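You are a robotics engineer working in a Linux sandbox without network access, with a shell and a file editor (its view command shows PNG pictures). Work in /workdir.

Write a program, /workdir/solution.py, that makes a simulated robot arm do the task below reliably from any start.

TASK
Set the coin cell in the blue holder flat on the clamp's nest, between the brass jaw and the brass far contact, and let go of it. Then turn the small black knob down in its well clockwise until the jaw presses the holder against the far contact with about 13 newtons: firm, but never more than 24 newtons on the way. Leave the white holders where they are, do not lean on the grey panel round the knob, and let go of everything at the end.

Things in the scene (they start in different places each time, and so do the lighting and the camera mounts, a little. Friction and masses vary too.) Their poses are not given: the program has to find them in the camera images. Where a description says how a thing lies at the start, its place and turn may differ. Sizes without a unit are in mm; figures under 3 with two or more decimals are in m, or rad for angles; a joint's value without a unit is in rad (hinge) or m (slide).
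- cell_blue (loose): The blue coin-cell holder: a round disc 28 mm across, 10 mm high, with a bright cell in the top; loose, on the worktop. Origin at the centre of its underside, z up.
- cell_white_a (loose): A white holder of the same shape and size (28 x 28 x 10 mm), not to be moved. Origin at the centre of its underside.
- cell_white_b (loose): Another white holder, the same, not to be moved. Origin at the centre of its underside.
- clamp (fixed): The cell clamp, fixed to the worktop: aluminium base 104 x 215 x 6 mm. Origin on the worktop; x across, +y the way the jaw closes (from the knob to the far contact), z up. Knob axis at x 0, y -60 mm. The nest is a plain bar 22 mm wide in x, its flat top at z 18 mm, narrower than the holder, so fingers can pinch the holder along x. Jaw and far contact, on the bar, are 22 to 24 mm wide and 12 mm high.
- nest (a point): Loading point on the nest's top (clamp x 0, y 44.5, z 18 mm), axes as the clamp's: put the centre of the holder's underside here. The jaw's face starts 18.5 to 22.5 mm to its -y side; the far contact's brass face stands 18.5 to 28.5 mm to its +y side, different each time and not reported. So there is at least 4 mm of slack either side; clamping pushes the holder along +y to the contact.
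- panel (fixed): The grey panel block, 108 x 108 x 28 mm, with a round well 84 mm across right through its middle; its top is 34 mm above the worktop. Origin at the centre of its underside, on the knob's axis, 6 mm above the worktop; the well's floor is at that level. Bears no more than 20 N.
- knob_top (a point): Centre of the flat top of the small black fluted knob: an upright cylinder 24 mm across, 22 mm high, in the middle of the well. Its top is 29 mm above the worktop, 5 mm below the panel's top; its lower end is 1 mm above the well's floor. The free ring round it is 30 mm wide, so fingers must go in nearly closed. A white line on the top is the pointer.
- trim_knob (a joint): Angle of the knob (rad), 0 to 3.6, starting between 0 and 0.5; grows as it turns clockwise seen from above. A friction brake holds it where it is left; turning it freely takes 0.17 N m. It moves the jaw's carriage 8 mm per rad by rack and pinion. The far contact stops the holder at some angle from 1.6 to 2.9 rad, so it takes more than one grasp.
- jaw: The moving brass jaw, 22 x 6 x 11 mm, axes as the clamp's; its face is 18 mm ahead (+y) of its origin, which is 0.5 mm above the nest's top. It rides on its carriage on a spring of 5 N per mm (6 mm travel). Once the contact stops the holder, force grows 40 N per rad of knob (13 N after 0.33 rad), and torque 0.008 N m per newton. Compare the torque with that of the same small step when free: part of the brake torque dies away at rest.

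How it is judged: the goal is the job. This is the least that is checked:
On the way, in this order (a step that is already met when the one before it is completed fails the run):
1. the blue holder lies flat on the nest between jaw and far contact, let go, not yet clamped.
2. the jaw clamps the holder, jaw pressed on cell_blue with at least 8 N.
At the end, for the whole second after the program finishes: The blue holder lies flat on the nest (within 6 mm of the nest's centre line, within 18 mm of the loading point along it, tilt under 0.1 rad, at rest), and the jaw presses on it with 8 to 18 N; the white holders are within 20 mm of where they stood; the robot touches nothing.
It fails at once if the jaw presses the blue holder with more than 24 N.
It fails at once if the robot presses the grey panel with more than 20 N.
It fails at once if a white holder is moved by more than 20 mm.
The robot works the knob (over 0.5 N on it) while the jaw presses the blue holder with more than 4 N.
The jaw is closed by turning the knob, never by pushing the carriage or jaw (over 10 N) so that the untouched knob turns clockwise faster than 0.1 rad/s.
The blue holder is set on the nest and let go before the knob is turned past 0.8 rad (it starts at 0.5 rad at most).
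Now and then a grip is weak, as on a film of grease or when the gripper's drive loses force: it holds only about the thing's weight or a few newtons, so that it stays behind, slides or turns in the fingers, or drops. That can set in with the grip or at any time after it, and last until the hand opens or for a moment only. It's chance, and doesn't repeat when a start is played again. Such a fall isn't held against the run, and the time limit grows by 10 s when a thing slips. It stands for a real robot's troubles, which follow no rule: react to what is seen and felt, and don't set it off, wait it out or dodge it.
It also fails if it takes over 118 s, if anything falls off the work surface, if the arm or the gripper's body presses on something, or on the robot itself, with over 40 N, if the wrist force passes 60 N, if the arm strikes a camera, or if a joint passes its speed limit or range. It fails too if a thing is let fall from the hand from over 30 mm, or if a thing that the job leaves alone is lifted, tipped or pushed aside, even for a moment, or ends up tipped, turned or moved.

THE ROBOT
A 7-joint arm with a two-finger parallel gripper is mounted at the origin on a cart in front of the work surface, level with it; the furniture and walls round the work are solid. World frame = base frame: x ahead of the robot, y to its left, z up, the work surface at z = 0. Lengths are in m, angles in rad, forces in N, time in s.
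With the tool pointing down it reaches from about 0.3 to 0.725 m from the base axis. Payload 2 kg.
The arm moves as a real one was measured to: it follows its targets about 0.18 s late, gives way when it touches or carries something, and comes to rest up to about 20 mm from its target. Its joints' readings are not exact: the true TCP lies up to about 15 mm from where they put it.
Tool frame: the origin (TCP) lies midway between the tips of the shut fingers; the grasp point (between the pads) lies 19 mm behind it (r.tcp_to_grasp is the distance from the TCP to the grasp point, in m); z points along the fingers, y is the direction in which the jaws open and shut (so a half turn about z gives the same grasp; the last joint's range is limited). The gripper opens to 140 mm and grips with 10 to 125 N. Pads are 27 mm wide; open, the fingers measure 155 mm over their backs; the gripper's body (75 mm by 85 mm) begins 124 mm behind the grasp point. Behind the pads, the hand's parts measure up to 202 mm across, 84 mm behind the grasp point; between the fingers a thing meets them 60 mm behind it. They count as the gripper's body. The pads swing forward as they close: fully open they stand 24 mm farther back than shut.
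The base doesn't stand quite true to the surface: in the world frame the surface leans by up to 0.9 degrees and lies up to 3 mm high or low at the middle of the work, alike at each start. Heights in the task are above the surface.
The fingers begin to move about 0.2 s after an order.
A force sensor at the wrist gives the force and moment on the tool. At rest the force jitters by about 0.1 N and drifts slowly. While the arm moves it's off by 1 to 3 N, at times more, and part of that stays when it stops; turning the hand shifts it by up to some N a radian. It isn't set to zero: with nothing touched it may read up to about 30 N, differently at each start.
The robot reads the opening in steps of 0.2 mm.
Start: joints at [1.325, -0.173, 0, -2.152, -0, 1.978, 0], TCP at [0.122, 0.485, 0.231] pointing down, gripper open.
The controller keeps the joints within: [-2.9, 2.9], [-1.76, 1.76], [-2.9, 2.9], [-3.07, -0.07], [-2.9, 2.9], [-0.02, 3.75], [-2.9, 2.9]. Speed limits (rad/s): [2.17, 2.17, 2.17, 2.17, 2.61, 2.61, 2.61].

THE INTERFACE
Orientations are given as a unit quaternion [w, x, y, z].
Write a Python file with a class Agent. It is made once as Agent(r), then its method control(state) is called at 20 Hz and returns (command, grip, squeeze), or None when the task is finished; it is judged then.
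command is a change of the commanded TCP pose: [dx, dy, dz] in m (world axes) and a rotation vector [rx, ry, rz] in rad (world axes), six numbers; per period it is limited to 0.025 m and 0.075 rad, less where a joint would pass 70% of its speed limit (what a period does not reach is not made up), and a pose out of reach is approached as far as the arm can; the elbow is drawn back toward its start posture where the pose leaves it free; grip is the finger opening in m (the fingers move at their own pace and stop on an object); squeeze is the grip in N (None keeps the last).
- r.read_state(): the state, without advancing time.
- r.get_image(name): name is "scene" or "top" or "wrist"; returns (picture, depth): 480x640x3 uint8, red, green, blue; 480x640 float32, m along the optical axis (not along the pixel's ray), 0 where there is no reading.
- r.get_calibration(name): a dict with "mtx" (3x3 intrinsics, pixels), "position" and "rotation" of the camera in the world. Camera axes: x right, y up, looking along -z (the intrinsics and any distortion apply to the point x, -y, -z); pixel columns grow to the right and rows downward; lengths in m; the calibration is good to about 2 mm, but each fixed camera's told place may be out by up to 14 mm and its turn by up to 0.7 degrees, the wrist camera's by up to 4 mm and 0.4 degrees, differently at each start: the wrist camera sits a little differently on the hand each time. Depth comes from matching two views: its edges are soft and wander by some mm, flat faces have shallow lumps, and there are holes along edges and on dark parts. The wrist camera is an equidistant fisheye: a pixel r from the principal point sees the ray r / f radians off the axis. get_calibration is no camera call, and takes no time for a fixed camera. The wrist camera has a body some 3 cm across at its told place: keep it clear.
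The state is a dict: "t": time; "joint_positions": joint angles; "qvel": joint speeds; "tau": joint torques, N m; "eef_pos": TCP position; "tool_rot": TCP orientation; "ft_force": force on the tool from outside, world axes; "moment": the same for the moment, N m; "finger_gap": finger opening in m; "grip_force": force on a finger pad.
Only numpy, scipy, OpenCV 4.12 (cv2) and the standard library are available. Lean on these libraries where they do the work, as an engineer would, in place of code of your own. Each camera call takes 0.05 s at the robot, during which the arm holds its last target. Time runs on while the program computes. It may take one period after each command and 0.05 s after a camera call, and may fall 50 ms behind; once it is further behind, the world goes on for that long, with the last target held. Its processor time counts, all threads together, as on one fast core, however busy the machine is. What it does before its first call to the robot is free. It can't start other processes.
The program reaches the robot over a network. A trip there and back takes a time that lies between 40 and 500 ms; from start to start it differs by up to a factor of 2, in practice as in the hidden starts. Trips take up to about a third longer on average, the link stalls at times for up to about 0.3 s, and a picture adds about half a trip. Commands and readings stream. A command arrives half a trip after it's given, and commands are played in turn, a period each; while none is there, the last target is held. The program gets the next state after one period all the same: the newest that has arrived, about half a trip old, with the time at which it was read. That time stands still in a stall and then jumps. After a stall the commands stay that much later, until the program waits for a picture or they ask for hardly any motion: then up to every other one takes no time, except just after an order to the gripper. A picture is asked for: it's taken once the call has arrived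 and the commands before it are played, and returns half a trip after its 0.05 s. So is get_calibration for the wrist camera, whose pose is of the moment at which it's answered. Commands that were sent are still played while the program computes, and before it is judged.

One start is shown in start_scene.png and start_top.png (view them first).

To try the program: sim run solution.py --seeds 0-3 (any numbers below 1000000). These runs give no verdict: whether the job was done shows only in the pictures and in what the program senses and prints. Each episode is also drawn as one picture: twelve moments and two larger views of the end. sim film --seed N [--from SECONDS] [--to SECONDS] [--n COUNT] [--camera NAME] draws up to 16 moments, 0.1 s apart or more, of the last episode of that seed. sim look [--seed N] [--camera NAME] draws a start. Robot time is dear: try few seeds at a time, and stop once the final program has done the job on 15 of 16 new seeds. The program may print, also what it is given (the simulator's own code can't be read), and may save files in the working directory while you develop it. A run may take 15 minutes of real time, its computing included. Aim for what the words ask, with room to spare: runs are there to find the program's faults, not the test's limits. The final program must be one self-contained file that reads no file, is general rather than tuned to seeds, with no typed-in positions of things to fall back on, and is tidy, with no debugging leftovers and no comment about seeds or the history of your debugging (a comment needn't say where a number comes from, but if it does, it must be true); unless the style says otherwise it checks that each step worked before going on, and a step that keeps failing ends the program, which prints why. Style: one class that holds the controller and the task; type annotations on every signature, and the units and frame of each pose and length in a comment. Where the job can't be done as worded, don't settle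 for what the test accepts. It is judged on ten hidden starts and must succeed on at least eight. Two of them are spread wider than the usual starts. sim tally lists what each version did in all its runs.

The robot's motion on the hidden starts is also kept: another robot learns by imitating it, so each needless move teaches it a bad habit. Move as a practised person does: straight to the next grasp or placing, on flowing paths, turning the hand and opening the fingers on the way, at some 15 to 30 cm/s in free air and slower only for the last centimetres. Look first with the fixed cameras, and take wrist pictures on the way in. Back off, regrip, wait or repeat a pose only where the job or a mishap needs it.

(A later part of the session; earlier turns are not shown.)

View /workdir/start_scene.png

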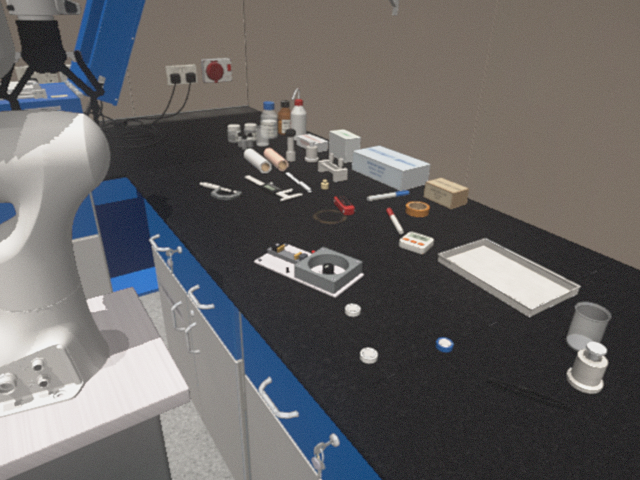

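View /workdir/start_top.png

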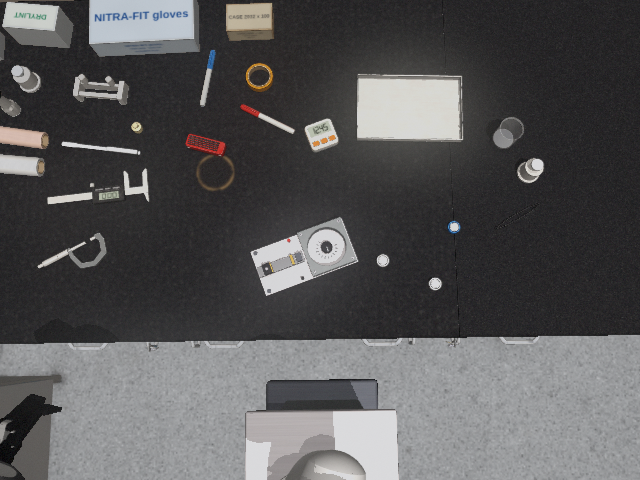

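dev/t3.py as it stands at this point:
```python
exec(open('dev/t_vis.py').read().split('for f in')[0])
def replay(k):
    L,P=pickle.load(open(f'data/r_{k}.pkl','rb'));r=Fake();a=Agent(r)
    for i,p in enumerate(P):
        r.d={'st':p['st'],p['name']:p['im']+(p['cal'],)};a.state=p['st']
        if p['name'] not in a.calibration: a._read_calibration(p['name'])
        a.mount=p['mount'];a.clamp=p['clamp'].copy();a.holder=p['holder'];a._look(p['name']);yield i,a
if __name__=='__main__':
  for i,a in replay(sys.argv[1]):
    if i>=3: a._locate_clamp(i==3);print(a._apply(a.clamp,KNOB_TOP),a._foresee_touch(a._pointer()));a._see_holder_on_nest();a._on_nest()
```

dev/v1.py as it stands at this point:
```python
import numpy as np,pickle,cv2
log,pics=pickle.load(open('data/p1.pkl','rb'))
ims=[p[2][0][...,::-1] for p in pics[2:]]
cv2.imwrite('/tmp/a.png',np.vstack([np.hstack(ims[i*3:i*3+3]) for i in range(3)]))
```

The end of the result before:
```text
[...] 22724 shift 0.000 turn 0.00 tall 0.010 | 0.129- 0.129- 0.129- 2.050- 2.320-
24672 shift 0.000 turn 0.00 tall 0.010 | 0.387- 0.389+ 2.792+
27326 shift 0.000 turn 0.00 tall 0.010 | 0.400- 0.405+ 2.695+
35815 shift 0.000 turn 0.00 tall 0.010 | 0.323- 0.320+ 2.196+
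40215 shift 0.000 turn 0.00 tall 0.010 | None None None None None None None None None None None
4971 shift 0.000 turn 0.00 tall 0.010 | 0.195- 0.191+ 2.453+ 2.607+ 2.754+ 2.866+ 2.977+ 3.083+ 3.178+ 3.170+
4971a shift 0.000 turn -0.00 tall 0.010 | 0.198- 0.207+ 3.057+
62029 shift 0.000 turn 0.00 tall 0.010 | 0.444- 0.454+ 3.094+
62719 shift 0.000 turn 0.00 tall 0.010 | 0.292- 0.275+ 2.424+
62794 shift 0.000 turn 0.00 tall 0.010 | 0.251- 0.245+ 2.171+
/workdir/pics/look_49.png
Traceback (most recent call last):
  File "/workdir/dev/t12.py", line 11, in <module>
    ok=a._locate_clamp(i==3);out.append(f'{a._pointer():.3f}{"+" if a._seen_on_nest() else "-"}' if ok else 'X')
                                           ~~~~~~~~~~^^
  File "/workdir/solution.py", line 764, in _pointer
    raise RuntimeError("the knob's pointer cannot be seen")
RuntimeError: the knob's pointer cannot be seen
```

```bash
cd /workdir; cat > dev/t13.py <<'E'
exec(open('dev/t_vis.py').read().split('for f in')[0])
d=pickle.load(open('data/p0_62719.pkl','rb'));r=Fake();a=Agent(r);tiles=[];H=[]
orig=cv2.minMaxLoc
def spy(s):
    o=orig(s);t=s.copy();cv2.circle(t,o[3],8,0,-1);spy.v=(o[1],t.max());return o
cv2.minMaxLoc=spy
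for f in open('/tmp/looks.txt').read().split():
    im=cv2.imread(f)[...,::-1].copy();r.d=dict(d);r.d['top']=(im,)+d['top'][1:];a.state=d['st'];a._look('top')
    h=a._find_holder(a._frame((.5,0,.01)),(.25,.6),.002);H.append(np.r_[spy.v,h[:2]]);tiles.append(im[130:340,150:500,::-1])
H=np.array(H);print(H.min(0),H.max(0))
cv2.imwrite('/tmp/a.png',np.vstack([np.hstack(tiles[i:i+5]) for i in range(0,40,5)]))
E
python3 dev/t13.py; wc -l solution.py; sed -n 1,140p solution.py
```

View /tmp/a.png

```text
[ 0.7388  0.      0.3786 -0.3457] [0.8904 0.2447 0.6833 0.0093]
843 solution.py
"""Load the blue coin-cell holder into the clamp and tighten the jaw to about 13 N.

Units are m, rad, N and s. A frame is a 4x4 pose in the world frame unless said otherwise. "World" is the base
frame as the joint readings give it: their error drops out, because every target is last measured from the hand.
"""
from collections import deque
from typing import Any, Callable, Generator, Optional, Sequence

import cv2
import numpy as np
from scipy import ndimage
from scipy.interpolate import interp1d
from scipy.optimize import least_squares
from scipy.spatial.transform import Rotation

Array = np.ndarray
Steps = Generator[Array, None, Any]  # yields one pose command a period

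DT = 0.05  # s, control period
UP = np.array([0.0, 0.0, 1.0])  # world axes

# Arm: modified Denavit-Hartenberg rows (a in m, d in m, alpha in rad), and its impedance as fitted to test moves.
LINKS = ((0, 0.333, 0), (0, 0, -np.pi / 2), (0, 0.316, np.pi / 2), (0.0825, 0, np.pi / 2),
         (-0.0825, 0.384, -np.pi / 2), (0, 0, np.pi / 2), (0.088, 0, np.pi / 2))
FLANGE_Z, TCP_Z = 0.107, 0.350866  # m, along z of the last link's frame
START_JOINTS = np.array([1.325, -0.173, 0, -2.152, 0, 1.978, 0])  # rad, the controller's first target
JOINT_STIFFNESS = np.diag([40.0, 30, 50, 25, 35, 25, 10])  # N m/rad
JOINT_DAMPING = np.diag([4.0, 6, 5, 5, 3, 2, 1])  # N m s/rad
FLANGE_STIFFNESS = np.diag([400.0] * 3 + [15.0] * 3)  # N/m and N m/rad
FLANGE_DAMPING = np.diag([37.0] * 3 + [2.0] * 3)  # N s/m and N m s/rad
JOINT_FRICTION = np.array([0.89, 1.07, 0.48, 0.85, 0.80, 0.74, 0.47])  # N m
JOINT_BIAS = np.array([-0.32, 1.68, 0.48, -0.59, -0.05, -0.13, -0.06])  # N m
ELBOW_RETURN = 0.028  # share of joint 3's angle that the controller takes back each period
WRIST_RANGE = 2.8  # rad either way, the part of the last joint's range that is used

# Motion.
SPEED, CREEP = 0.27, 0.04  # m/s, in free air and over the last centimetres
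ACCEL = 0.6  # m/s^2
YAW_SPEED = 1.1  # rad/s
YAW_LEVER = SPEED / YAW_SPEED  # m of path that a radian of yaw counts for
HOVER = 0.060  # m, fingertips above the worktop for pictures and for passing over the clamp
BUMP_FORCE = 9.0  # N, a change of wrist force that stops a descent
MOST_TRIMMED = np.array([0.004] * 3 + [0.02] * 3)  # m and rad, of the error that the integral takes in
TRIES = 4  # attempts at a step before giving up

# Hand. Lengths in m, tool frame.
OPENING = 0.042  # finger gap round the holder and round the knob
PAD_HALF_WIDTH, PAD_THICKNESS = 0.0135, 0.0075
OPEN_TIP_Z = -0.024  # fingertips when fully open
HOLDER_SQUEEZE, KNOB_SQUEEZE = 20.0, 60.0  # N
EMPTY_GAP, RELEASED_GAP = 0.016, 0.031  # a held thing reads between these: the fingers flex by some mm

# Holder. Lengths in m.
HOLDER_RADIUS, HOLDER_HEIGHT, CELL_RADIUS = 0.014, 0.010, 0.010

# Clamp. Lengths in m, clamp frame: origin on the worktop, +y from the knob to the far contact, z up.
NEST = np.array([0.0, 0.0445, 0.018])
KNOB_TOP = np.array([0.0, -0.060, 0.029])
KNOB_RADIUS, WELL_RADIUS = 0.012, 0.042
KNOB_GRIP_Z = 0.014  # fingertips while turning
PANEL_HALF, PANEL_Z = 0.050, 0.034  # the square top as it shows in pictures
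BASE_HALF, BASE_Y, BASE_Z = 0.052, (-0.115, 0.100), 0.006
BAR_HALF = 0.011
BRASS_Z = 0.030  # top of the jaw and the far contact
JAW_Y0, JAW_PER_RAD = 0.022, 0.008  # jaw's face at knob angle 0, and its travel per rad
CONTACT_BACK_Y = (0.064, 0.078)  # where to look for the back of the far contact's brass plate
CLAMPED_SPAN = 0.0302  # jaw's face to the back of that plate with the holder stopped between, as measured in pictures

# Knob.
TOUCH_RANGE = (1.6, 2.9)  # rad, knob angles at which the far contact may stop the holder
SEEN_DOUBT = 0.07  # rad, of that angle as foreseen from a picture
FORCE_PER_RAD = 34.0  # N per rad of the hand past the touch, as measured: the spring's 40, less what else gives
GOAL_FORCE = 13.0  # N
GOAL_ANGLE = GOAL_FORCE / FORCE_PER_RAD  # rad
TORQUE_PER_N = 0.008  # N m on the knob per N of clamping force
FREE_TORQUE = 0.17 + 0.44  # N m at the last joint: the knob's brake, and the joint's own friction as measured
WRIST_DRAG, WRIST_INERTIA = 0.07, 0.05  # N m s/rad and N m s^2/rad of the last joint, as measured
FELT_FORCE = 2.5  # N, the least clamping force that is told from none
FEELING_SPEED = 0.4  # rad/s
WIND_UP = 0.015  # rad by which the wrist, and again the fingers, stay behind under the knob's torque


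class Agent:
    """Controller and task. The task is a generator that control() advances by one period."""

    def __init__(self, r: Any) -> None:
        self.r = r
        self.state: dict = {}
        self.task = self._run()
        self.grip, self.squeeze = 0.14, HOLDER_SQUEEZE  # m, N

        # TCP poses, world frame: the one the controller holds, and the path that the hand should follow.
        self.target = self._links(START_JOINTS)[-1] @ self._frame((0, 0, TCP_Z))
        self.pos = self.target[:3, 3].copy()  # m
        self.yaw = self._heading(self.target)  # rad, of the tool's x axis, with the hand pointing down
        self.path: deque = deque([self._hand(self.pos, self.yaw)] * 40, maxlen=40)
        self.trips: list = []  # s, the link's round trip as timed at each picture
        self.lag = 6  # periods from a command to the state that shows it
        self.sliding = np.zeros(7)  # -1 to 1, the way each joint's friction is being overcome
        self.trim = np.zeros(6)  # m and rad, world axes: integral of the tracking error
        self.error = np.zeros(6)  # m and rad, world axes: path minus hand

        # The latest picture.
        self.calibration: dict = {}
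        self.mount = np.eye(4)  # wrist camera in the tool frame
        self.camera = np.eye(4)
        self.mtx = np.eye(3)
        self.fisheye = False
        self.rgb = np.zeros((480, 640, 3), np.float32)
        self.cloud = np.zeros((480, 640, 3), np.float32)  # m, world frame, NaN without a reading
        self.rays: dict = {}  # per camera: each pixel's point at 1 m depth, camera frame

        self.clamp = np.eye(4)
        self.clamp_measured = False  # by the wrist camera
        self.holder = np.zeros(3)  # m, world frame: centre of the blue holder's top

    def control(self, state: dict) -> Optional[tuple]:
        self.state = state
        command = next(self.task, None)
        return None if command is None else (command, self.grip, self.squeeze)

    # ---------------------------------------------------------------- task

    def _run(self) -> Steps:
        try:
            self._calibrate_wrist()
            self._survey()
            yield from self._load()
            yield from self._tighten()
        except RuntimeError as reason:
            self._say(f"giving up: {reason}")
        yield from self._rise(HOVER + 0.02)

    def _say(self, text: str) -> None:
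        print(f"{self.state['t']:.1f} s: {text}")

    def _survey(self) -> None:
        """Find the clamp and the blue holder anywhere within reach in the top picture."""
        for _ in range(TRIES):
            self._look("top")
```

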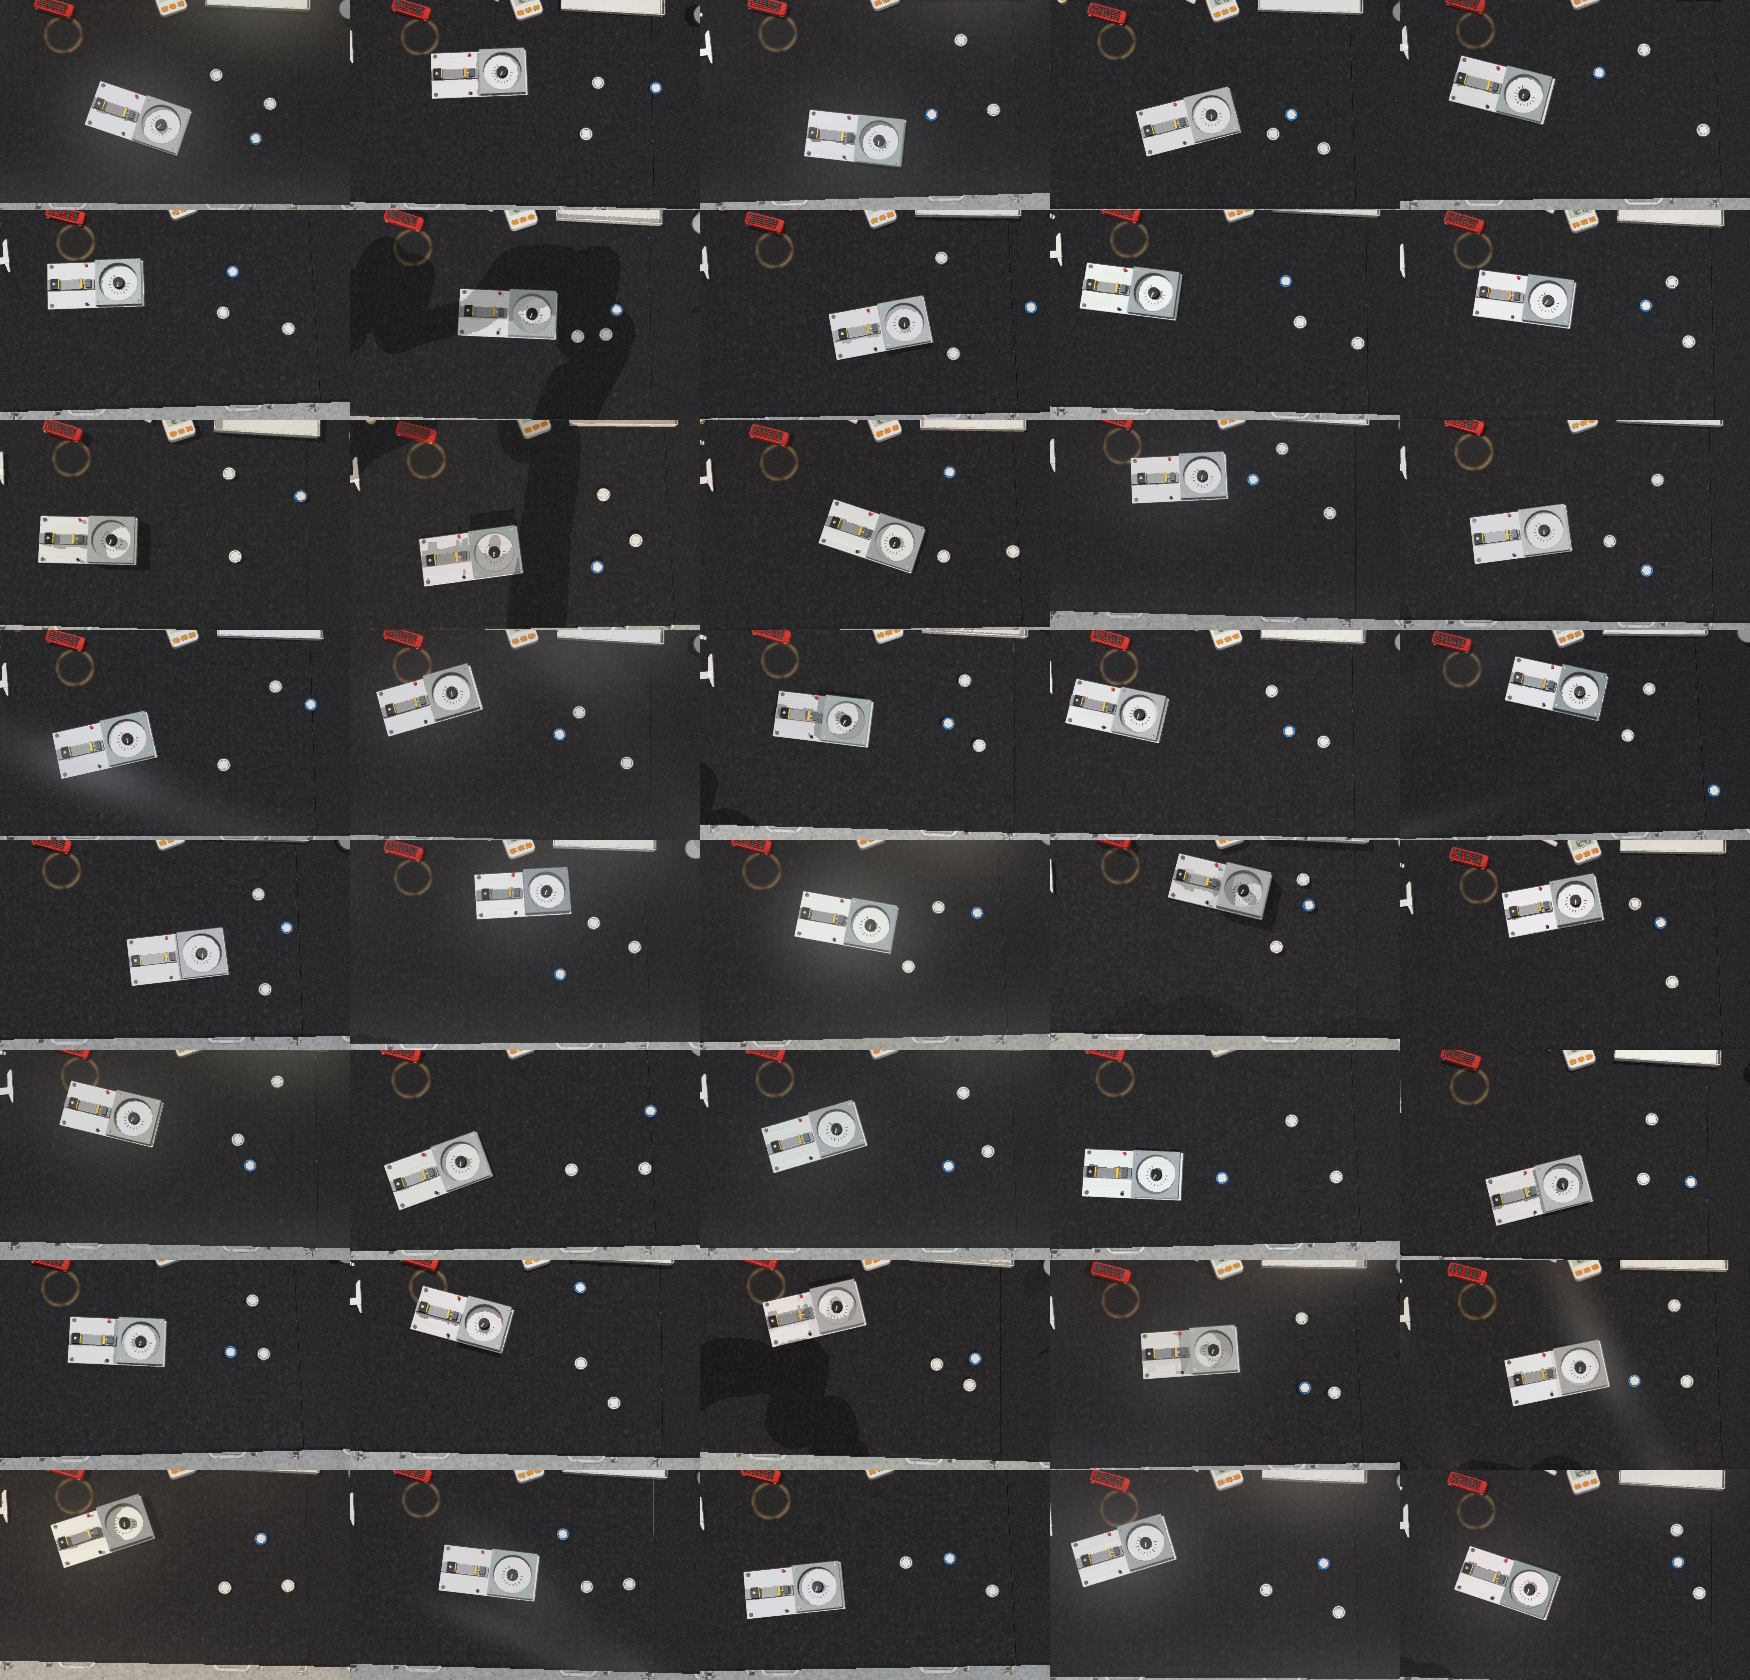

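```bash
cd /workdir; sed -n 140,500p solution.py
```

```bash
cd /workdir; sed -n 500,790p solution.py; python3 - <<'E'
import pickle,glob
for f in glob.glob('data/r_*'):
    L,P=pickle.load(open(f,'rb'));print(round(P[4]['clamp'][2,3]*1e3,1),end=' ')
E
```

```text
            self._look("top")
            reach = self._frame((0.5, 0, 0))
            clamp = self._match_clamp(reach, (0.30, 0.60), 0.003)
            holder = self._find_holder(reach @ self._frame((0, 0, HOLDER_HEIGHT)), (0.25, 0.60), 0.002)
            if clamp is not None and holder is not None:
                self.clamp, self.holder = clamp, holder
                return
        raise RuntimeError("the top camera does not show the clamp and the blue holder")

    def _load(self) -> Steps:
        """Pick and place until the holder is seen lying on the nest. Ends above the knob."""
        yield from self._approach()
        for _ in range(TRIES):
            if (yield from self._pick()) and (yield from self._place()):
                return
            self._say("the holder is not where it should be, looking for it")
            yield from self._find_again()
            if self._on_nest() and (yield from self._check_from_knob()):
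                return
        raise RuntimeError("the holder could not be set on the nest")

    def _approach(self) -> Steps:
        """Swing in to above the holder, and measure it from there."""
        self.grip = OPENING
        above = np.r_[self.holder[:2], HOVER]
        way_in = above + 0.35 * (self.pos - above) * (1, 1, 0) + 0.08 * UP
        yield from self._travel([way_in, above], self._across_bar(above))
        yield from self._pause_and_look()
        seen = self._find_holder(self._worktop(self.pos) @ self._frame(HOLDER_HEIGHT * UP), (0.06, 0.06), 0.0005)
        if seen is None:
            yield from self._find_again()
        else:
            self.clamp[:3, 3] += seen - self.holder  # the top camera errs alike on both
            self.holder = seen

    def _pick(self) -> Steps:
        """Grip the holder, with the fingertips just clear of what it lies on. Returns whether it is held."""
        x, y, z = self._apply(np.linalg.inv(self.clamp), self.holder) - KNOB_TOP
        if np.hypot(x, y) < WELL_RADIUS and z < 0.005:
            raise RuntimeError("the holder has fallen into the well, where the fingers do not fit round it")
        tips, yaw, tallest = self._clear_grasp(self.holder - (HOLDER_HEIGHT - 0.0015) * UP)
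        if not (yield from self._descend(tips, yaw, creep=tallest + 0.005, sideways=0.004, short=0.004)):
            return False
        for _ in range(2):
            if (yield from self._close(HOLDER_SQUEEZE)):
                return True
            yield from self._open()
        return False

    def _place(self) -> Steps:
        """Carry the holder to the nest and let go. Returns whether it is then seen lying there."""
        def lost() -> bool:
            return self.state["finger_gap"] < EMPTY_GAP

        top = self._apply(np.linalg.inv(self._tool()), self.holder) * (1, 0, 1)  # m, tool frame: the holder's top
        for _ in range(TRIES):
            above = self._apply(self.clamp, (0, NEST[1], HOVER))
            if not (yield from self._travel([np.r_[self.pos[:2], above[2]], above], self._across_bar(above), lost)):
                return False
            yield from self._look_at_clamp()
            tool = self._tool()
            seen = self._find_holder(self._frame(self._apply(tool, top)), (0.02, 0.02), 0.0005)
            if seen is not None:
                top = self._apply(np.linalg.inv(tool), seen)
            if lost() or top[2] > 0.003:
                return False
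            yaw = self._across_bar(above)
            # The gap is wider toward the far contact more often than toward the jaw; press 2 mm to be sure to land.
            seat = self._apply(self.clamp, NEST + (0, 0.001, HOLDER_HEIGHT - 0.002))
            tips = seat - self._hand(self.pos, yaw)[:3, :3] @ top
            seated = yield from self._descend(tips, yaw, creep=0.019, sideways=0.002, short=0.008, stop=lost)
            if lost():
                return False
            if seated:
                yield from self._open()
                return (yield from self._check_from_knob())
            self._say("the holder has not gone down to the nest, lining up again")
        raise RuntimeError("the holder does not go down between the jaw and the far contact")

    def _check_from_knob(self) -> Steps:
        """Move on to just short of the knob, where the nest shows between the fingers.

        Returns whether the holder lies on it.
        """
        above = self._apply(self.clamp, (0, KNOB_TOP[1] + 0.025, HOVER - 0.005))
        yield from self._travel([np.r_[self.pos[:2], above[2]], above], self._across_bar(above) + 0.1)
        yield from self._look_at_clamp()
        return self._seen_on_nest()

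    def _find_again(self) -> Steps:
        """After a mishap: come up and look for the holder, from higher and turned if need be, and go above it."""
        self.grip = OPENING
        for height, turn in ((HOVER, 0), (HOVER + 0.06, 0), (HOVER + 0.12, 1.5), (HOVER + 0.12, 1.5)):
            yield from self._rise(height, turn)
            yield from self._open()
            yield from self._pause_and_look()
            seen = self._find_holder(self._worktop(self.pos) @ self._frame(0.02 * UP), (0.25, 0.25), 0.001)
            if seen is not None and np.linalg.norm(seen[:2] - self.pos[:2]) > 0.03:
                above = np.r_[seen[:2], self.clamp[2, 3] + HOVER + 0.01]
                yield from self._travel([above], self._across_bar(above))
                yield from self._pause_and_look()
            if seen is not None:
                seen = self._find_holder(self._frame(seen), (0.02, 0.02), 0.0005)
            if seen is not None:
                self.holder = seen
                return
        raise RuntimeError("the holder is out of sight, or no longer lies cell up")

    def _tighten(self) -> Steps:
        """Turn the knob by feel, and check by its pointer that it went with the fingers."""
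        angle = self._pointer()
        touch, doubt = self._foresee_touch(angle)  # rad: knob angle at which the force begins, and how unsure it is
        yield from self._reach_knob(touch + 2 * doubt - angle)
        for _ in range(TRIES + 2):
            knee, turned = None, 0.0
            if (yield from self._close(KNOB_SQUEEZE)):
                run_up = 0.2 + 2 * doubt  # rad of free turning that the touch is felt against
                if touch - angle < run_up:
                    angle -= yield from self._turn_back(min(run_up - (touch - angle), angle))
                knee, turned = yield from self._turn(touch - angle, doubt)
            yield from self._open()
            yield from self._look_at_clamp(settle=False)
            before, angle = angle, self._pointer()
            if knee is not None and abs(turned - WIND_UP - (angle - before)) < 0.07:
                force = (turned - knee) * FORCE_PER_RAD
                if abs(force - GOAL_FORCE) < 3.0:
                    if not self._seen_on_nest(sideways=0.0055):
                        raise RuntimeError("the knob is set, but the holder is not seen on the nest")
                    self._say(f"done: touch foreseen at {touch:.2f} rad, felt at {before + knee:.2f} rad, "
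                              f"knob left at {angle:.2f} rad, about {force:.1f} N")
                    return
                touch, doubt = before + knee, SEEN_DOUBT
            self._say(f"the turn went wrong at {angle:.2f} rad, gripping the knob again")
            yield from self._travel([self.pos], self._wound_back(touch + 2 * doubt - angle))
            yield from self._catch_up()
        raise RuntimeError("the knob does not follow the fingers")

    def _reach_knob(self, free: float) -> Steps:
        """Put the open fingers down beside the knob, with the wrist ready for `free` rad and the tightening."""
        for _ in range(TRIES):
            tips = self._apply(self.clamp, (0, KNOB_TOP[1], KNOB_GRIP_Z))
            if (yield from self._descend(tips, self._wound_back(free), creep=0.02, sideways=0.004, short=0.005)):
                return
            yield from self._rise(HOVER)
            yield from self._look_at_clamp()
        raise RuntimeError("the fingers do not go down beside the knob")

    def _turn_back(self, amount: float) -> Steps:
        """Turn the gripped knob anticlockwise. Returns how far the hand went, in rad."""
        start = self._heading(self._tool())
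        yield from self._travel([self.pos], self.yaw + amount)
        yield from self._catch_up()
        return self._wrap(self._heading(self._tool()) - start)

    def _turn(self, free: float, doubt: float) -> Steps:
        """Turn the gripped knob clockwise to the goal force, which is expected to begin after `free` +- `doubt` rad.

        The force is felt in the last joint's torque: the wrist sensor's zero can drift with the turn as fast as the
        clamping torque grows. Returns the turn (rad) at which it began, or None if unsure, and the whole turn.
        """
        start = self.yaw + self._wrap(self._heading(self._tool()) - self.yaw)
        slow_from = free - 0.12 - 2 * doubt
        readings: deque = deque([self.state], maxlen=3)
        samples = np.zeros((0, 2))  # turn in rad, torque in N m
        ordered, speed, turned, knee, force = start - self.yaw, 0.0, 0.0, free, 0.0
        for _ in range(round(20 / DT)):
            before, turned = turned, ordered - self._wrap(self._heading(self._tool()) - self.yaw)
            if self.state["t"] > readings[-1]["t"]:
                readings.append(self.state)
                torque = self._steady_torque(readings)
                if torque is not None:
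                    samples = np.vstack([samples, (before, torque)])
            if len(samples) >= 2:
                level = np.median(np.r_[samples[samples[:, 0] < free - 2 * doubt, 1], [FREE_TORQUE] * 3])
                if samples[-2:, 1].max() < level - 0.06:  # the knob slips in the fingers
                    break
                where, torque = np.median(samples[-5:], axis=0)
                force = (torque - level) / TORQUE_PER_N
                knee = where - force / FORCE_PER_RAD if force > FELT_FORCE else max(free, where)
            goal = knee + GOAL_ANGLE
            if turned > goal - 0.05:
                return knee if force > FELT_FORCE else None, max(turned, ordered - WIND_UP)
            if knee > free + 6 * doubt or self.state["joint_positions"][6] + ordered - turned > WRIST_RANGE:
                break
            speed = min(speed + 3 * DT, YAW_SPEED, np.sqrt(FEELING_SPEED ** 2 + 4 * max(slow_from - ordered, 0)))
            # However late the readings come, never order more than a full tightening beyond what has been felt.
            limit = min(goal + WIND_UP, max(turned, slow_from) + GOAL_ANGLE)
            ordered = max(ordered, min(ordered + speed * DT, limit))
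            yield self._follow(self.pos, start - ordered, trimming=False)
        return None, turned

    @staticmethod
    def _steady_torque(readings: Sequence[dict]) -> Optional[float]:
        """The last joint's torque (N m), less drag and inertia, at the middle of three readings of an even turn."""
        speeds = np.array([reading["qvel"][6] for reading in readings])
        span = readings[-1]["t"] - readings[0]["t"]
        if len(speeds) < 3 or span > 3 * DT or speeds.min() < 0.1 or abs(np.diff(speeds)).max() > 0.035:
            return None
        return readings[1]["tau"][6] - WRIST_DRAG * speeds[1] - WRIST_INERTIA * (speeds[2] - speeds[0]) / span

    def _wound_back(self, free: float) -> float:
        """The yaw nearest the present one that leaves the wrist room for `free` rad and the tightening."""
        room = WRIST_RANGE - self.state["joint_positions"][6]
        return self.yaw + max(free + GOAL_ANGLE + 0.1 - room, 0.0)

    def _across_bar(self, pos: Array) -> float:
        """The yaw (rad) at which the fingers pinch along the clamp's x, as near as the wrist allows at `pos`."""
        return self._reachable(self._heading(self.clamp) + np.pi / 2, pos)

    def _reachable(self, yaw: float, pos: Array) -> float:
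        """The hand's yaw (rad) nearest to `yaw` that the last joint allows at `pos` (m, world frame)."""
        bearing = np.arctan2(pos[1], pos[0])
        return float(bearing + np.clip(self._wrap(yaw - bearing), -WRIST_RANGE + 0.2, WRIST_RANGE - 0.2))

    def _clear_grasp(self, tips: Array) -> tuple[Array, float, float]:
        """The grasp nearest to `tips` (m, world frame) and the present yaw at which the open fingers are clear.

        Returns its place and yaw, and how far (m) the holder and its neighbours stand above the fingertips.
        """
        points = self.cloud[self._near_hand() == 0][::3] - tips
        radius = np.hypot(points[:, 0], points[:, 1])
        points = points[(radius > HOLDER_RADIUS + 0.005) & (radius < 0.045) & (points[:, 2] > 0.004)]
        grasps = []
        for turn in np.linspace(-1.6, 1.6, 33):
            yaw = self._reachable(self.yaw + turn, tips)
            axes = self._hand(tips, yaw)[:3, :3]
            x, y, _ = (points @ axes).T
            beside = x[abs(abs(y) - (OPENING + PAD_THICKNESS) / 2) < PAD_THICKNESS / 2 + 0.004]
            for shift in (0.0, -0.007, 0.007):  # m, along the pads
                hits = np.sum(abs(beside - shift) < PAD_HALF_WIDTH + 0.004)
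                cost = max(hits - 3, 0) + abs(yaw - self.yaw) + 300 * abs(shift)
                grasps.append((cost, tips + shift * axes[:, 0], yaw))
        _, tips, yaw = min(grasps, key=lambda grasp: grasp[0])
        return tips, yaw, float(points[:, 2].max(initial=HOLDER_HEIGHT))

    # -------------------------------------------------------------- motion

    def _follow(self, pos: Array, yaw: float, trimming: bool = True) -> Array:
        """The command that takes the hand on to `pos` (m, world frame) and `yaw`.

        The arm is a soft spring with sticking joints, so its target is set ahead of the path by the deflection
        that friction and damping cause, and by the integral of the error that is left. That integral grows only
        at low speed, and `trimming` stops it while the hand is held by something.
        """
        hand, tool = self._hand(pos, yaw), self._tool()
        twist = self._twist(self.path[-1], hand)
        self.pos, self.yaw = np.array(pos), yaw
        self.path.append(hand)
        recent = [self.path[-1 - self.lag - k] for k in range(-2, 5)]
        due = min(recent, key=lambda pose: np.linalg.norm(pose[:3] - tool[:3]))
        self.error = self._twist(tool, due)
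        slow = np.linalg.norm(recent[0][:3, 3] - recent[-1][:3, 3]) < 0.02
        gain = min(0.5 / self.lag, 0.08) if trimming and slow else 0.0
        correction = gain * np.clip(self.error, -MOST_TRIMMED, MOST_TRIMMED)
        self.trim = np.clip(self.trim + correction, -0.02, 0.02)

        joints = self.state["joint_positions"]
        links = self._links(joints)
        jacobian, flange = self._jacobian(links, TCP_Z), self._jacobian(links, FLANGE_Z)
        inverse = np.linalg.pinv(jacobian)
        step = inverse @ twist
        elbow = -ELBOW_RETURN * joints[2] * (np.eye(7) - inverse @ jacobian)[:, 2]
        push = np.clip((step + elbow + inverse @ correction) / 0.001, -0.6, 0.6)
        self.sliding = np.clip(self.sliding + push, -1, 1)
        torque = (0.9 * JOINT_FRICTION * self.sliding - JOINT_BIAS
                  + 0.5 * (flange.T @ FLANGE_DAMPING @ flange + JOINT_DAMPING) @ step / DT)
        lead = jacobian @ np.linalg.solve(flange.T @ FLANGE_STIFFNESS @ flange + JOINT_STIFFNESS, torque)

        command = self._twist(self.target, self._displace(hand, lead + self.trim))
        command[:3] *= min(1.0, 0.022 / (np.linalg.norm(command[:3]) + 1e-12))
        command[3:] *= min(1.0, 0.07 / (np.linalg.norm(command[3:]) + 1e-12))
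        self.target = self._displace(self.target, command)
        return command

    def _travel(self, points: Sequence[Array], yaw: float, stop: Callable[[], bool] = lambda: False,
                creep: float = 0.0, sideways: float = np.inf) -> Steps:
        """Move through `points` (m, world frame) with rounded corners, turning to `yaw` on the way.

        The last `creep` m are taken slowly, and entered only when the hand is within `sideways` m of the path.
        Returns False if `stop` ended the move.
        """
        corners = np.vstack([self.pos, *points])
        along = self._distances(corners)
        turning = np.minimum(along / along[-2 if creep else -1], 1.0)
        corners = np.c_[corners, (self.yaw + (yaw - self.yaw) * turning) * YAW_LEVER]
        along = self._distances(corners)
        if along[-1] < 1e-4:
            return True
        line = interp1d(along, corners, axis=0)(np.linspace(0, along[-1], 400))
        blend = int(np.clip(400 * (0.01 if creep else 0.02 + 0.1 * along[-1]) / along[-1], 1, 120))
        padded = np.pad(line, ((blend, blend), (0, 0)), "reflect", reflect_type="odd")
        line = ndimage.gaussian_filter1d(padded, blend / 2, axis=0, radius=blend)[blend:-blend]
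        along = self._distances(line)
        place, length = interp1d(along, line, axis=0), along[-1]

        done, speed, patience, stopped = 0.0, 0.0, 2.0, False
        while done < length:
            stopped = stopped or stop()
            ahead = max(length - creep - done - speed * DT, 0)
            allowed = min(SPEED, np.sqrt((CREEP if creep else 0.015) ** 2 + 1.4 * ACCEL * ahead))
            if length - done <= creep:
                allowed = min(allowed, 0.006 + 3.5 * (length - done))
                if length - done > creep - 0.003 and np.linalg.norm(self.error[:2]) > sideways and patience > 0:
                    allowed, patience = 0.0, patience - DT
            speed = speed - 2 * ACCEL * DT if stopped else min(speed + ACCEL * DT, allowed)
            if speed < 0:
                break
            done = min(done + speed * DT, length)
            pose = place(done)
            yield self._follow(pose[:3], pose[3] / YAW_LEVER)
        return not stopped

    def _descend(self, tips: Array, yaw: float, creep: float, sideways: float, short: float,
                 stop: Callable[[], bool] = lambda: False) -> Steps:
        """Line up over `tips` (m, world frame) to within `sideways` m and come straight down the last `creep` m.

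        Stops at a bump. Returns whether the hand got to within `short` m of the height.
        """
        force = self.state["ft_force"][2]

        def blocked() -> bool:
            return stop() or self.state["ft_force"][2] - force > BUMP_FORCE

        def arrived() -> bool:
            return self.state["eef_pos"][2] - tips[2] < short

        entry = np.r_[tips[:2], (self.pos[2] + tips[2] + creep) / 2]
        if (yield from self._travel([entry, tips], yaw, blocked, creep, sideways)):
            yield from self._wait(1.0 + self.lag * DT, lambda: arrived() or blocked())
        return arrived()

    def _rise(self, height: float, turn: float = 0.0) -> Steps:
        """Come straight up to at least `height` m above the worktop, turning clockwise by `turn` rad."""
        spot = np.r_[self.pos[:2], max(self.pos[2], self.clamp[2, 3] + height)]
        yield from self._travel([spot], self._reachable(self.yaw - turn, spot) if turn else self.yaw)

    def _wait(self, limit: float, until: Callable[[], bool] = lambda: False, trimming: bool = True) -> Steps:
        """Stay in place for at most `limit` s. Returns whether the condition came true."""
        for _ in range(round(limit / DT)):
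            if until():
                return True
            yield self._follow(self.pos, self.yaw, trimming)
        return until()

    def _catch_up(self) -> Steps:
        """Let the readings catch up with the last turn of the wrist."""
        yield from self._wait(1.5, lambda: abs(self._wrap(self._heading(self._tool()) - self.yaw)) < 0.025, False)

    def _close(self, squeeze: float) -> Steps:
        """Shut the fingers with `squeeze` N. Returns whether they hold something of the holder's or knob's size."""
        self.grip, self.squeeze = 0.0, squeeze
        firm = yield from self._wait(1.0 + self.lag * DT, lambda: self.state["grip_force"] > 0.5 * squeeze, False)
        return firm and EMPTY_GAP < self.state["finger_gap"] < RELEASED_GAP

    def _open(self) -> Steps:
        self.grip = OPENING
        if not (yield from self._wait(3.0, lambda: self.state["finger_gap"] > RELEASED_GAP, False)):
            raise RuntimeError("the fingers do not open")

    def _pause_and_look(self, settle: bool = True) -> Steps:
        yield from self._wait(3 * DT * settle)
```

```text
        yield from self._wait(3 * DT * settle)
        self._look("wrist")
        self.path.extend([self.path[-1]] * self.path.maxlen)

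    def _look_at_clamp(self, settle: bool = True) -> Steps:
        for attempt in range(TRIES):
            yield from self._pause_and_look(settle or attempt > 0)
            if self._locate_clamp(coarse=attempt > 0 or not self.clamp_measured):
                return
        raise RuntimeError("the clamp's edges do not fit the wrist picture")

    # -------------------------------------------------------------- vision

    def _look(self, name: str) -> None:
        """Take a picture and make it the latest, with its camera pose and point cloud."""
        if name not in self.calibration:
            self._read_calibration(name)
        asked = self.r.read_state()["t"]
        picture, depth = self.r.get_image(name)
        self.state = self.r.read_state()
        self.trips.append((self.state["t"] - asked - 0.05) / 1.5)
        self.lag = int(np.clip(round((np.percentile(self.trips, 30) + 0.18) / DT), 3, 20))
        told = self.calibration[name]
        self.fisheye, self.mtx, self.rgb = name == "wrist", told["mtx"], picture.astype(np.float32)
        self.camera = self._tool() @ self.mount if self.fisheye else self._pose(told["position"], told["rotation"])
        points = self.rays[name] * np.where(depth > 0, depth, np.nan)[..., None]
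        self.cloud = cv2.transform(points, self.camera[:3])

    def _read_calibration(self, name: str) -> None:
        told = self.calibration[name] = self.r.get_calibration(name)
        mtx = told["mtx"]
        x, y = np.meshgrid(np.float32((np.arange(640) - mtx[0, 2]) / mtx[0, 0]),
                           np.float32((np.arange(480) - mtx[1, 2]) / mtx[1, 1]))
        scale = 1.0
        if name == "wrist":
            self.mount = np.linalg.inv(self._tool()) @ self._pose(told["position"], told["rotation"])
            angle = np.hypot(x, y) + 1e-9
            scale = np.tan(angle) / angle
        self.rays[name] = np.dstack([x * scale, -y * scale, -np.ones_like(x)])

    def _calibrate_wrist(self) -> None:
        """Correct the wrist camera's mount from the open fingertips; keep the told one if they do not show."""
        self._look("wrist")
        inner, outer = self.state["finger_gap"] / 2, self.state["finger_gap"] / 2 + PAD_THICKNESS
        edges = np.vstack([edge for side in (-1, 1) for edge in (
            self._edge((-PAD_HALF_WIDTH, side * inner), (PAD_HALF_WIDTH, side * inner), OPEN_TIP_Z, (0, -side), 16),
            self._edge((-PAD_HALF_WIDTH, side * inner), (-PAD_HALF_WIDTH, side * outer), OPEN_TIP_Z, (-1, 0), 8))])
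        tool = self._tool()
        seen, share = self._align(tool, edges, (0.006, 0.002, 0.001))
        shift = np.linalg.inv(tool) @ seen
        if share > 0.7 and np.linalg.norm(shift[:3, 3]) < 0.008:
            self.mount = np.linalg.inv(shift) @ self.mount

    def _sample(self, image: Array, points: Array) -> Array:
        """Values of an image from the latest camera at a 2-D array of points (m, world frame)."""
        local = self._apply(np.linalg.inv(self.camera), points)
        flat = local[..., :2] * (-1, 1) / local[..., 2:]
        if self.fisheye:
            pixels = cv2.fisheye.distortPoints(flat.reshape(-1, 1, 2), self.mtx, np.zeros(4)).reshape(flat.shape)
        else:
            pixels = cv2.transform(flat, self.mtx[:2])
        return cv2.remap(image, np.float32(pixels), None, cv2.INTER_LINEAR)

    @staticmethod
    def _grid(half: Sequence[float], step: float) -> Array:
        """Points (m) on a frame's xy plane within `half` of its origin, x along the rows."""
        x, y = np.meshgrid(*(np.arange(-round(h / step), round(h / step) + 1) * step for h in half), indexing="ij")
        return np.dstack([x, y, np.zeros_like(x)])

    def _near_hand(self) -> Array:
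        """Mask of the pixels on or beside the hand, which is all that stands higher than the panel."""
        return cv2.dilate(np.uint8(self.cloud[..., 2] > self.clamp[2, 3] + PANEL_Z + 0.01), np.ones((19, 19)))

    def _worktop(self, near: Array) -> Array:
        """A frame on the worktop below `near` (m, world frame), z along its normal."""
        points = self.cloud[::6, ::6].reshape(-1, 3) - near * (1, 1, 0)
        points = points[(np.hypot(points[:, 0], points[:, 1]) < 0.2) & (np.abs(points[:, 2]) < 0.035)]
        if len(points) < 300:
            raise RuntimeError("the wrist camera does not see the worktop")
        design = np.c_[points[:, :2], np.ones(len(points))]
        level = np.percentile(points[:, 2], 35)
        fit = self._robust_fit(design, points[:, 2] - level, 0.001) + (0, 0, level)
        frame = self._frame((*near[:2], fit[2]))
        frame[:3, :3] = Rotation.from_rotvec([fit[1], -fit[0], 0]).as_matrix()
        return frame

    def _find_holder(self, plane: Array, half: Sequence[float], step: float) -> Optional[Array]:
        """Centre of the holder's top (m, world frame): a blue ring round a bright cell, near the given plane."""
        points = self._apply(plane, self._grid(np.add(half, 0.018), step))
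        red, _, blue = cv2.split(self._sample(self.rgb, points))
        blueness = np.clip((blue - red) / (blue + red + 20), 0, 0.3)
        radius = np.linalg.norm(self._grid((0.018, 0.018), step), axis=2)
        ring = np.float32(np.clip((0.002 - abs(radius - (CELL_RADIUS + HOLDER_RADIUS) / 2)) / step + 0.5, 0, 1))
        score = cv2.matchTemplate(blueness, ring, cv2.TM_CCOEFF_NORMED)
        on_ring, on_cell = (cv2.matchTemplate(blueness, part / part.sum(), cv2.TM_CCORR)
                            for part in (ring, np.float32(radius < 0.8 * CELL_RADIUS)))
        score[(on_ring < 0.06) | (on_cell > 0.5 * on_ring)] = 0
        _, best, _, (column, row) = cv2.minMaxLoc(score)
        if best < 0.5:
            return None
        patch = points[row:row + len(ring), column:column + len(ring)]
        cell = (radius < HOLDER_RADIUS - 0.002) * np.clip(
            0.15 - blueness[row:row + len(ring), column:column + len(ring)], 0, 0.1)
        centre = np.average(patch.reshape(-1, 3), axis=0, weights=cell.ravel() + 1e-9)
        if not self.fisheye:
            return centre
        heights = self._sample(self.cloud, patch)[radius < 0.007, 2]
        if not np.isfinite(heights).any():
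            return None
        ray = centre - self.camera[:3, 3]
        return centre + ray * (np.nanmedian(heights) - centre[2]) / ray[2]

    def _match_clamp(self, table: Array, half: Sequence[float], step: float) -> Optional[Array]:
        """The clamp's frame, roughly, from shades and heights within `half` (m) of a frame on the worktop.

        The round well gives the place, and the rest of the clamp the turn.
        """
        def seen(points: Array) -> Array:
            points = self._apply(table, points + 0.025 * UP)
            height = np.nan_to_num(self._sample(self.cloud, points)[..., 2] - table[2, 3])
            height = np.where(height > PANEL_Z + 0.02, 0, np.maximum(height, -0.01))
            shade = np.minimum(self._sample(self.rgb, points).mean(axis=2) / 160, 1)
            return np.float32(np.dstack([shade, height / PANEL_Z]))

        def expected(points: Array) -> Array:
            x, y = abs(points[..., 0]), points[..., 1]
            radius = np.hypot(x, y - KNOB_TOP[1])
            model = np.zeros(x.shape + (2,), np.float32) + np.float32([0.2, 0])
            base = (x < BASE_HALF) & (y > BASE_Y[0]) & (y < BASE_Y[1])
            model[base] = 1, BASE_Z / PANEL_Z
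            model[base & (x < BAR_HALF) & (y > 0)] = 0.6, 0.7
            model[(x < PANEL_HALF) & (abs(y - KNOB_TOP[1]) < PANEL_HALF) & (radius > WELL_RADIUS)] = 0.8, 1
            model[radius < KNOB_RADIUS] = 0.2, KNOB_TOP[2] / PANEL_Z
            return model

        axis = KNOB_TOP * (1, 1, 0)
        area, well = self._grid(half, step), self._grid((0.036, 0.036), step)
        score = cv2.matchTemplate(seen(area), expected(well + axis), cv2.TM_CCOEFF_NORMED)
        outline = self._grid((0.07, 0.13), 0.006)
        model = expected(outline)
        best, found = 0.5, None
        for _ in range(3):
            _, _, _, (column, row) = cv2.minMaxLoc(score)
            cv2.circle(score, (column, row), len(well) // 3, 0, -1)
            knob = area[row + len(well) // 2, column + len(well) // 2]
            middle = 0.0
            for turns in (np.arange(-np.pi, np.pi, 0.25), np.linspace(-0.15, 0.15, 11)):
                frames = [self._frame(knob, middle + turn) @ self._frame(-axis) for turn in turns]
                views = np.split(seen(np.vstack([self._apply(frame, outline) for frame in frames])), len(frames))
                fits = [cv2.matchTemplate(view, model, cv2.TM_CCOEFF_NORMED).item() for view in views]
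                middle += turns[np.argmax(fits)]
            if max(fits) > best:
                best, found = max(fits), table @ frames[np.argmax(fits)]
            if best > 0.7:
                break
        return found

    def _locate_clamp(self, coarse: bool) -> bool:
        """Measure the clamp's frame in the latest wrist picture: tilt from the worktop, the rest from its edges.

        Returns whether they fit.
        """
        table = self._worktop(self.clamp[:3, 3])
        guess = table @ self._frame((0, 0, 0), self._heading(self.clamp))
        if coarse:
            guess = self._match_clamp(guess @ self._frame(KNOB_TOP * (1, 1, 0)), (0.08, 0.08), 0.0015)
            if guess is None:
                return False
        eye = self.camera[:3, 3]
        edges = self._clamp_edges(self._apply(np.linalg.inv(guess), eye))
        edges = edges[self._sample(self._near_hand(), self._apply(guess, edges[None, :, :3]))[0] == 0]
        clamp, share = self._align(guess, edges, (0.005, 0.002, 0.001))
        if share < 0.5:
            return False
        self.clamp, self.clamp_measured = clamp, True
        scale = (eye[2] - clamp[2, 3]) / (eye[2] - guess[2, 3])  # the clamp's known size corrects the depth
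        self.cloud = np.float32(eye + (self.cloud - eye) * scale)
        return True

    def _seen_on_nest(self, sideways: float = 0.004) -> bool:
        seen = self._find_holder(self.clamp @ self._frame(NEST + HOLDER_HEIGHT * UP), (0.02, 0.03), 0.0005)
        if seen is None:
            return False
        self.holder = seen
        return self._on_nest(sideways)

    def _on_nest(self, sideways: float = 0.004) -> bool:
        """Whether the holder, as last seen, lies flat on the nest within `sideways` m of the bar's centre line."""
        x, y, z = self._apply(np.linalg.inv(self.clamp), self.holder) - NEST - HOLDER_HEIGHT * UP
        return self.clamp_measured and abs(x) < sideways and abs(y) < 0.018 and abs(z) < 0.003

    def _clamp_edges(self, eye: Array) -> Array:
        """The clamp's clear edges from a camera at `eye` (m, clamp frame), as rows like those of _edge."""
        def crossing(edges: Array, z: float) -> Array:
            """Where the sight lines through the edge points pass height z, from the knob's axis."""
            rays = edges[:, :3] - eye
            return (eye + rays * (z - eye[2]) / rays[:, 2:] - KNOB_TOP)[:, :2]

        def outline(half: float, near: float, far: float, z: float) -> Array:
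            return np.vstack([self._edge((x, near), (x, far), z, (-np.sign(x), 0), 40) for x in (-half, half)]
                             + [self._edge((-half, near), (half, near), z, (0, 1), 30)])

        def circle(radius: float, z: float, outward: int, count: int) -> Array:
            turn = np.linspace(0, 2 * np.pi, count, endpoint=False)
            radial = np.c_[np.cos(turn), np.sin(turn), 0 * turn]
            return np.c_[(0, KNOB_TOP[1], z) + radius * radial, outward * radial]

        base = outline(BASE_HALF, *BASE_Y, BASE_Z)
        panel = outline(PANEL_HALF, KNOB_TOP[1] - PANEL_HALF, KNOB_TOP[1] + PANEL_HALF, PANEL_Z)
        floor, rim = circle(WELL_RADIUS, BASE_Z, -1, 64), circle(WELL_RADIUS, PANEL_Z, -1, 64)
        knob = circle(KNOB_RADIUS, KNOB_TOP[2], 1, 32)
        behind = crossing(panel, BASE_Z)
        return np.vstack([
            base[abs(crossing(base, PANEL_Z)).max(axis=1) > PANEL_HALF + 0.001],
            panel[(abs(behind[:, 0]) > BASE_HALF + 0.001) | (behind[:, 1] + KNOB_TOP[1] < BASE_Y[0] - 0.001)],
            floor[np.linalg.norm(crossing(floor, PANEL_Z), axis=1) < WELL_RADIUS],
            rim[np.linalg.norm(crossing(rim, BASE_Z), axis=1) < WELL_RADIUS],
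            knob[np.linalg.norm(crossing(knob, BASE_Z), axis=1) > KNOB_RADIUS]])

    @staticmethod
    def _edge(start: Sequence[float], end: Sequence[float], z: float, normal: Sequence[float], count: int) -> Array:
        """Rows of point (m) and normal to the brighter side, along a straight edge at height z in a model's frame."""
        points = np.linspace(start, end, count + 4)[2:-2]
        return np.c_[points, np.tile([z, *normal, 0], (count, 1))]

    def _align(self, frame: Array, edges: Array, reaches: Sequence[float]) -> tuple[Array, float]:
        """Shift a model's frame, and turn it about z, until its edges lie on the picture's.

        Edges are sought within each of `reaches` (m) in turn, in the red channel, where blue things are dark.
        Returns the frame and the share of edge points that fit.
        """
        red = self.rgb[..., 0].copy()
        points, normals = edges[:, :3], edges[:, 3:]
        share = 0.0
        for reach in reaches:
            offsets = np.arange(-reach - 0.001, reach + 0.001, 0.0001)
            profile = self._sample(red, self._apply(frame, points[:, None] + offsets[:, None] * normals[:, None]))
            slope = ndimage.gaussian_filter1d(profile, 4, axis=1, order=1)[:, 10:-10]
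            shift = offsets[10:-10][np.argmax(slope, axis=1)]
            rays = points - self._apply(np.linalg.inv(frame), self.camera[:3, 3])
            design = np.c_[normals[:, :2], -(normals * rays).sum(axis=1) / rays[:, 2], np.cross(points, normals)[:, 2]]
            fit = self._robust_fit(design, shift, reach / 5)
            frame = frame @ self._frame(fit[:3], fit[3])
            share = float(np.mean(abs(design @ fit - shift) < 0.0006))
        return frame, share

    @staticmethod
    def _robust_fit(design: Array, values: Array, noise: float) -> Array:
        """Linear least squares that pays little heed to values off by much more than `noise`."""
        fit = np.zeros(design.shape[1])
        for loss in ("soft_l1", "cauchy"):
            fit = least_squares(lambda x: (design @ x - values) / noise, fit, jac=lambda _: design / noise,
                                loss=loss, ftol=1e-4).x
        return fit

    def _pointer(self) -> float:
        """The knob's angle (rad) from its white line, which lies along the clamp's -x at angle 0."""
        grid = self._grid((0.015, 0.015), 0.0002)
        shade = self._sample(self.rgb, self._apply(self.clamp, grid + KNOB_TOP)).mean(axis=2)
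        thin = cv2.morphologyEx(shade, cv2.MORPH_TOPHAT, np.ones((19, 19)))  # leaves out patches of light and sheen
        inside = np.linalg.norm(grid, axis=2) < KNOB_RADIUS - 0.002
        thin, points = thin[inside], grid[inside][:, :2]
        bright = np.percentile(thin, 99)
        if bright < 15:
            raise RuntimeError("the knob's pointer cannot be seen")
        weights = np.maximum(thin - 0.3 * bright, 0)
        middle = np.average(points, axis=0, weights=weights)
        line = np.linalg.eigh(np.cov(points.T, aweights=weights))[1][:, 1]
        x, y = line * np.sign(line @ middle)
        return self._wrap(np.arctan2(y, -x) - 1.8) + 1.8

    def _foresee_touch(self, angle: float) -> tuple[float, float]:
        """The knob angle at which the holder will be stopped and how unsure it is (rad), from the brass parts."""
        grid = self._grid((0.006, 0.036), 0.0001) + (0, 0.048, BRASS_Z)
        red, _, blue = cv2.split(self._sample(self.rgb, self._apply(self.clamp, grid)))
        fall = -ndimage.gaussian_filter1d(np.maximum(red - blue, 0).mean(axis=0), 4, order=1)
        y = grid[0, :, 1]
        near, far = abs(y - JAW_Y0 - JAW_PER_RAD * angle) < 0.003, (y > CONTACT_BACK_Y[0]) & (y < CONTACT_BACK_Y[1])
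        if min(fall[near].max(), fall[far].max()) < 1.0:
            return float(np.mean(TOUCH_RANGE)), float(np.ptp(TOUCH_RANGE) / 4)
        jaw, back = (y[part][np.argmax(fall[part])] for part in (near, far))  # where their tops end, toward +y
        return float(angle + (back - jaw - CLAMPED_SPAN) / JAW_PER_RAD), SEEN_DOUBT

    # ------------------------------------------------------------ geometry

    def _tool(self) -> Array:
        """The TCP's frame as last read."""
        return self._pose(self.state["eef_pos"], self.state["tool_rot"])

    def _hand(self, pos: Array, yaw: float) -> Array:
        """The TCP's frame at `pos` (m, world frame), pointing down with its x axis at `yaw`."""
3.4 3.3 4.1 3.1 3.1 3.4 1.7 2.9 3.1 3.4 4.8 3.2 3.3 3.3
```

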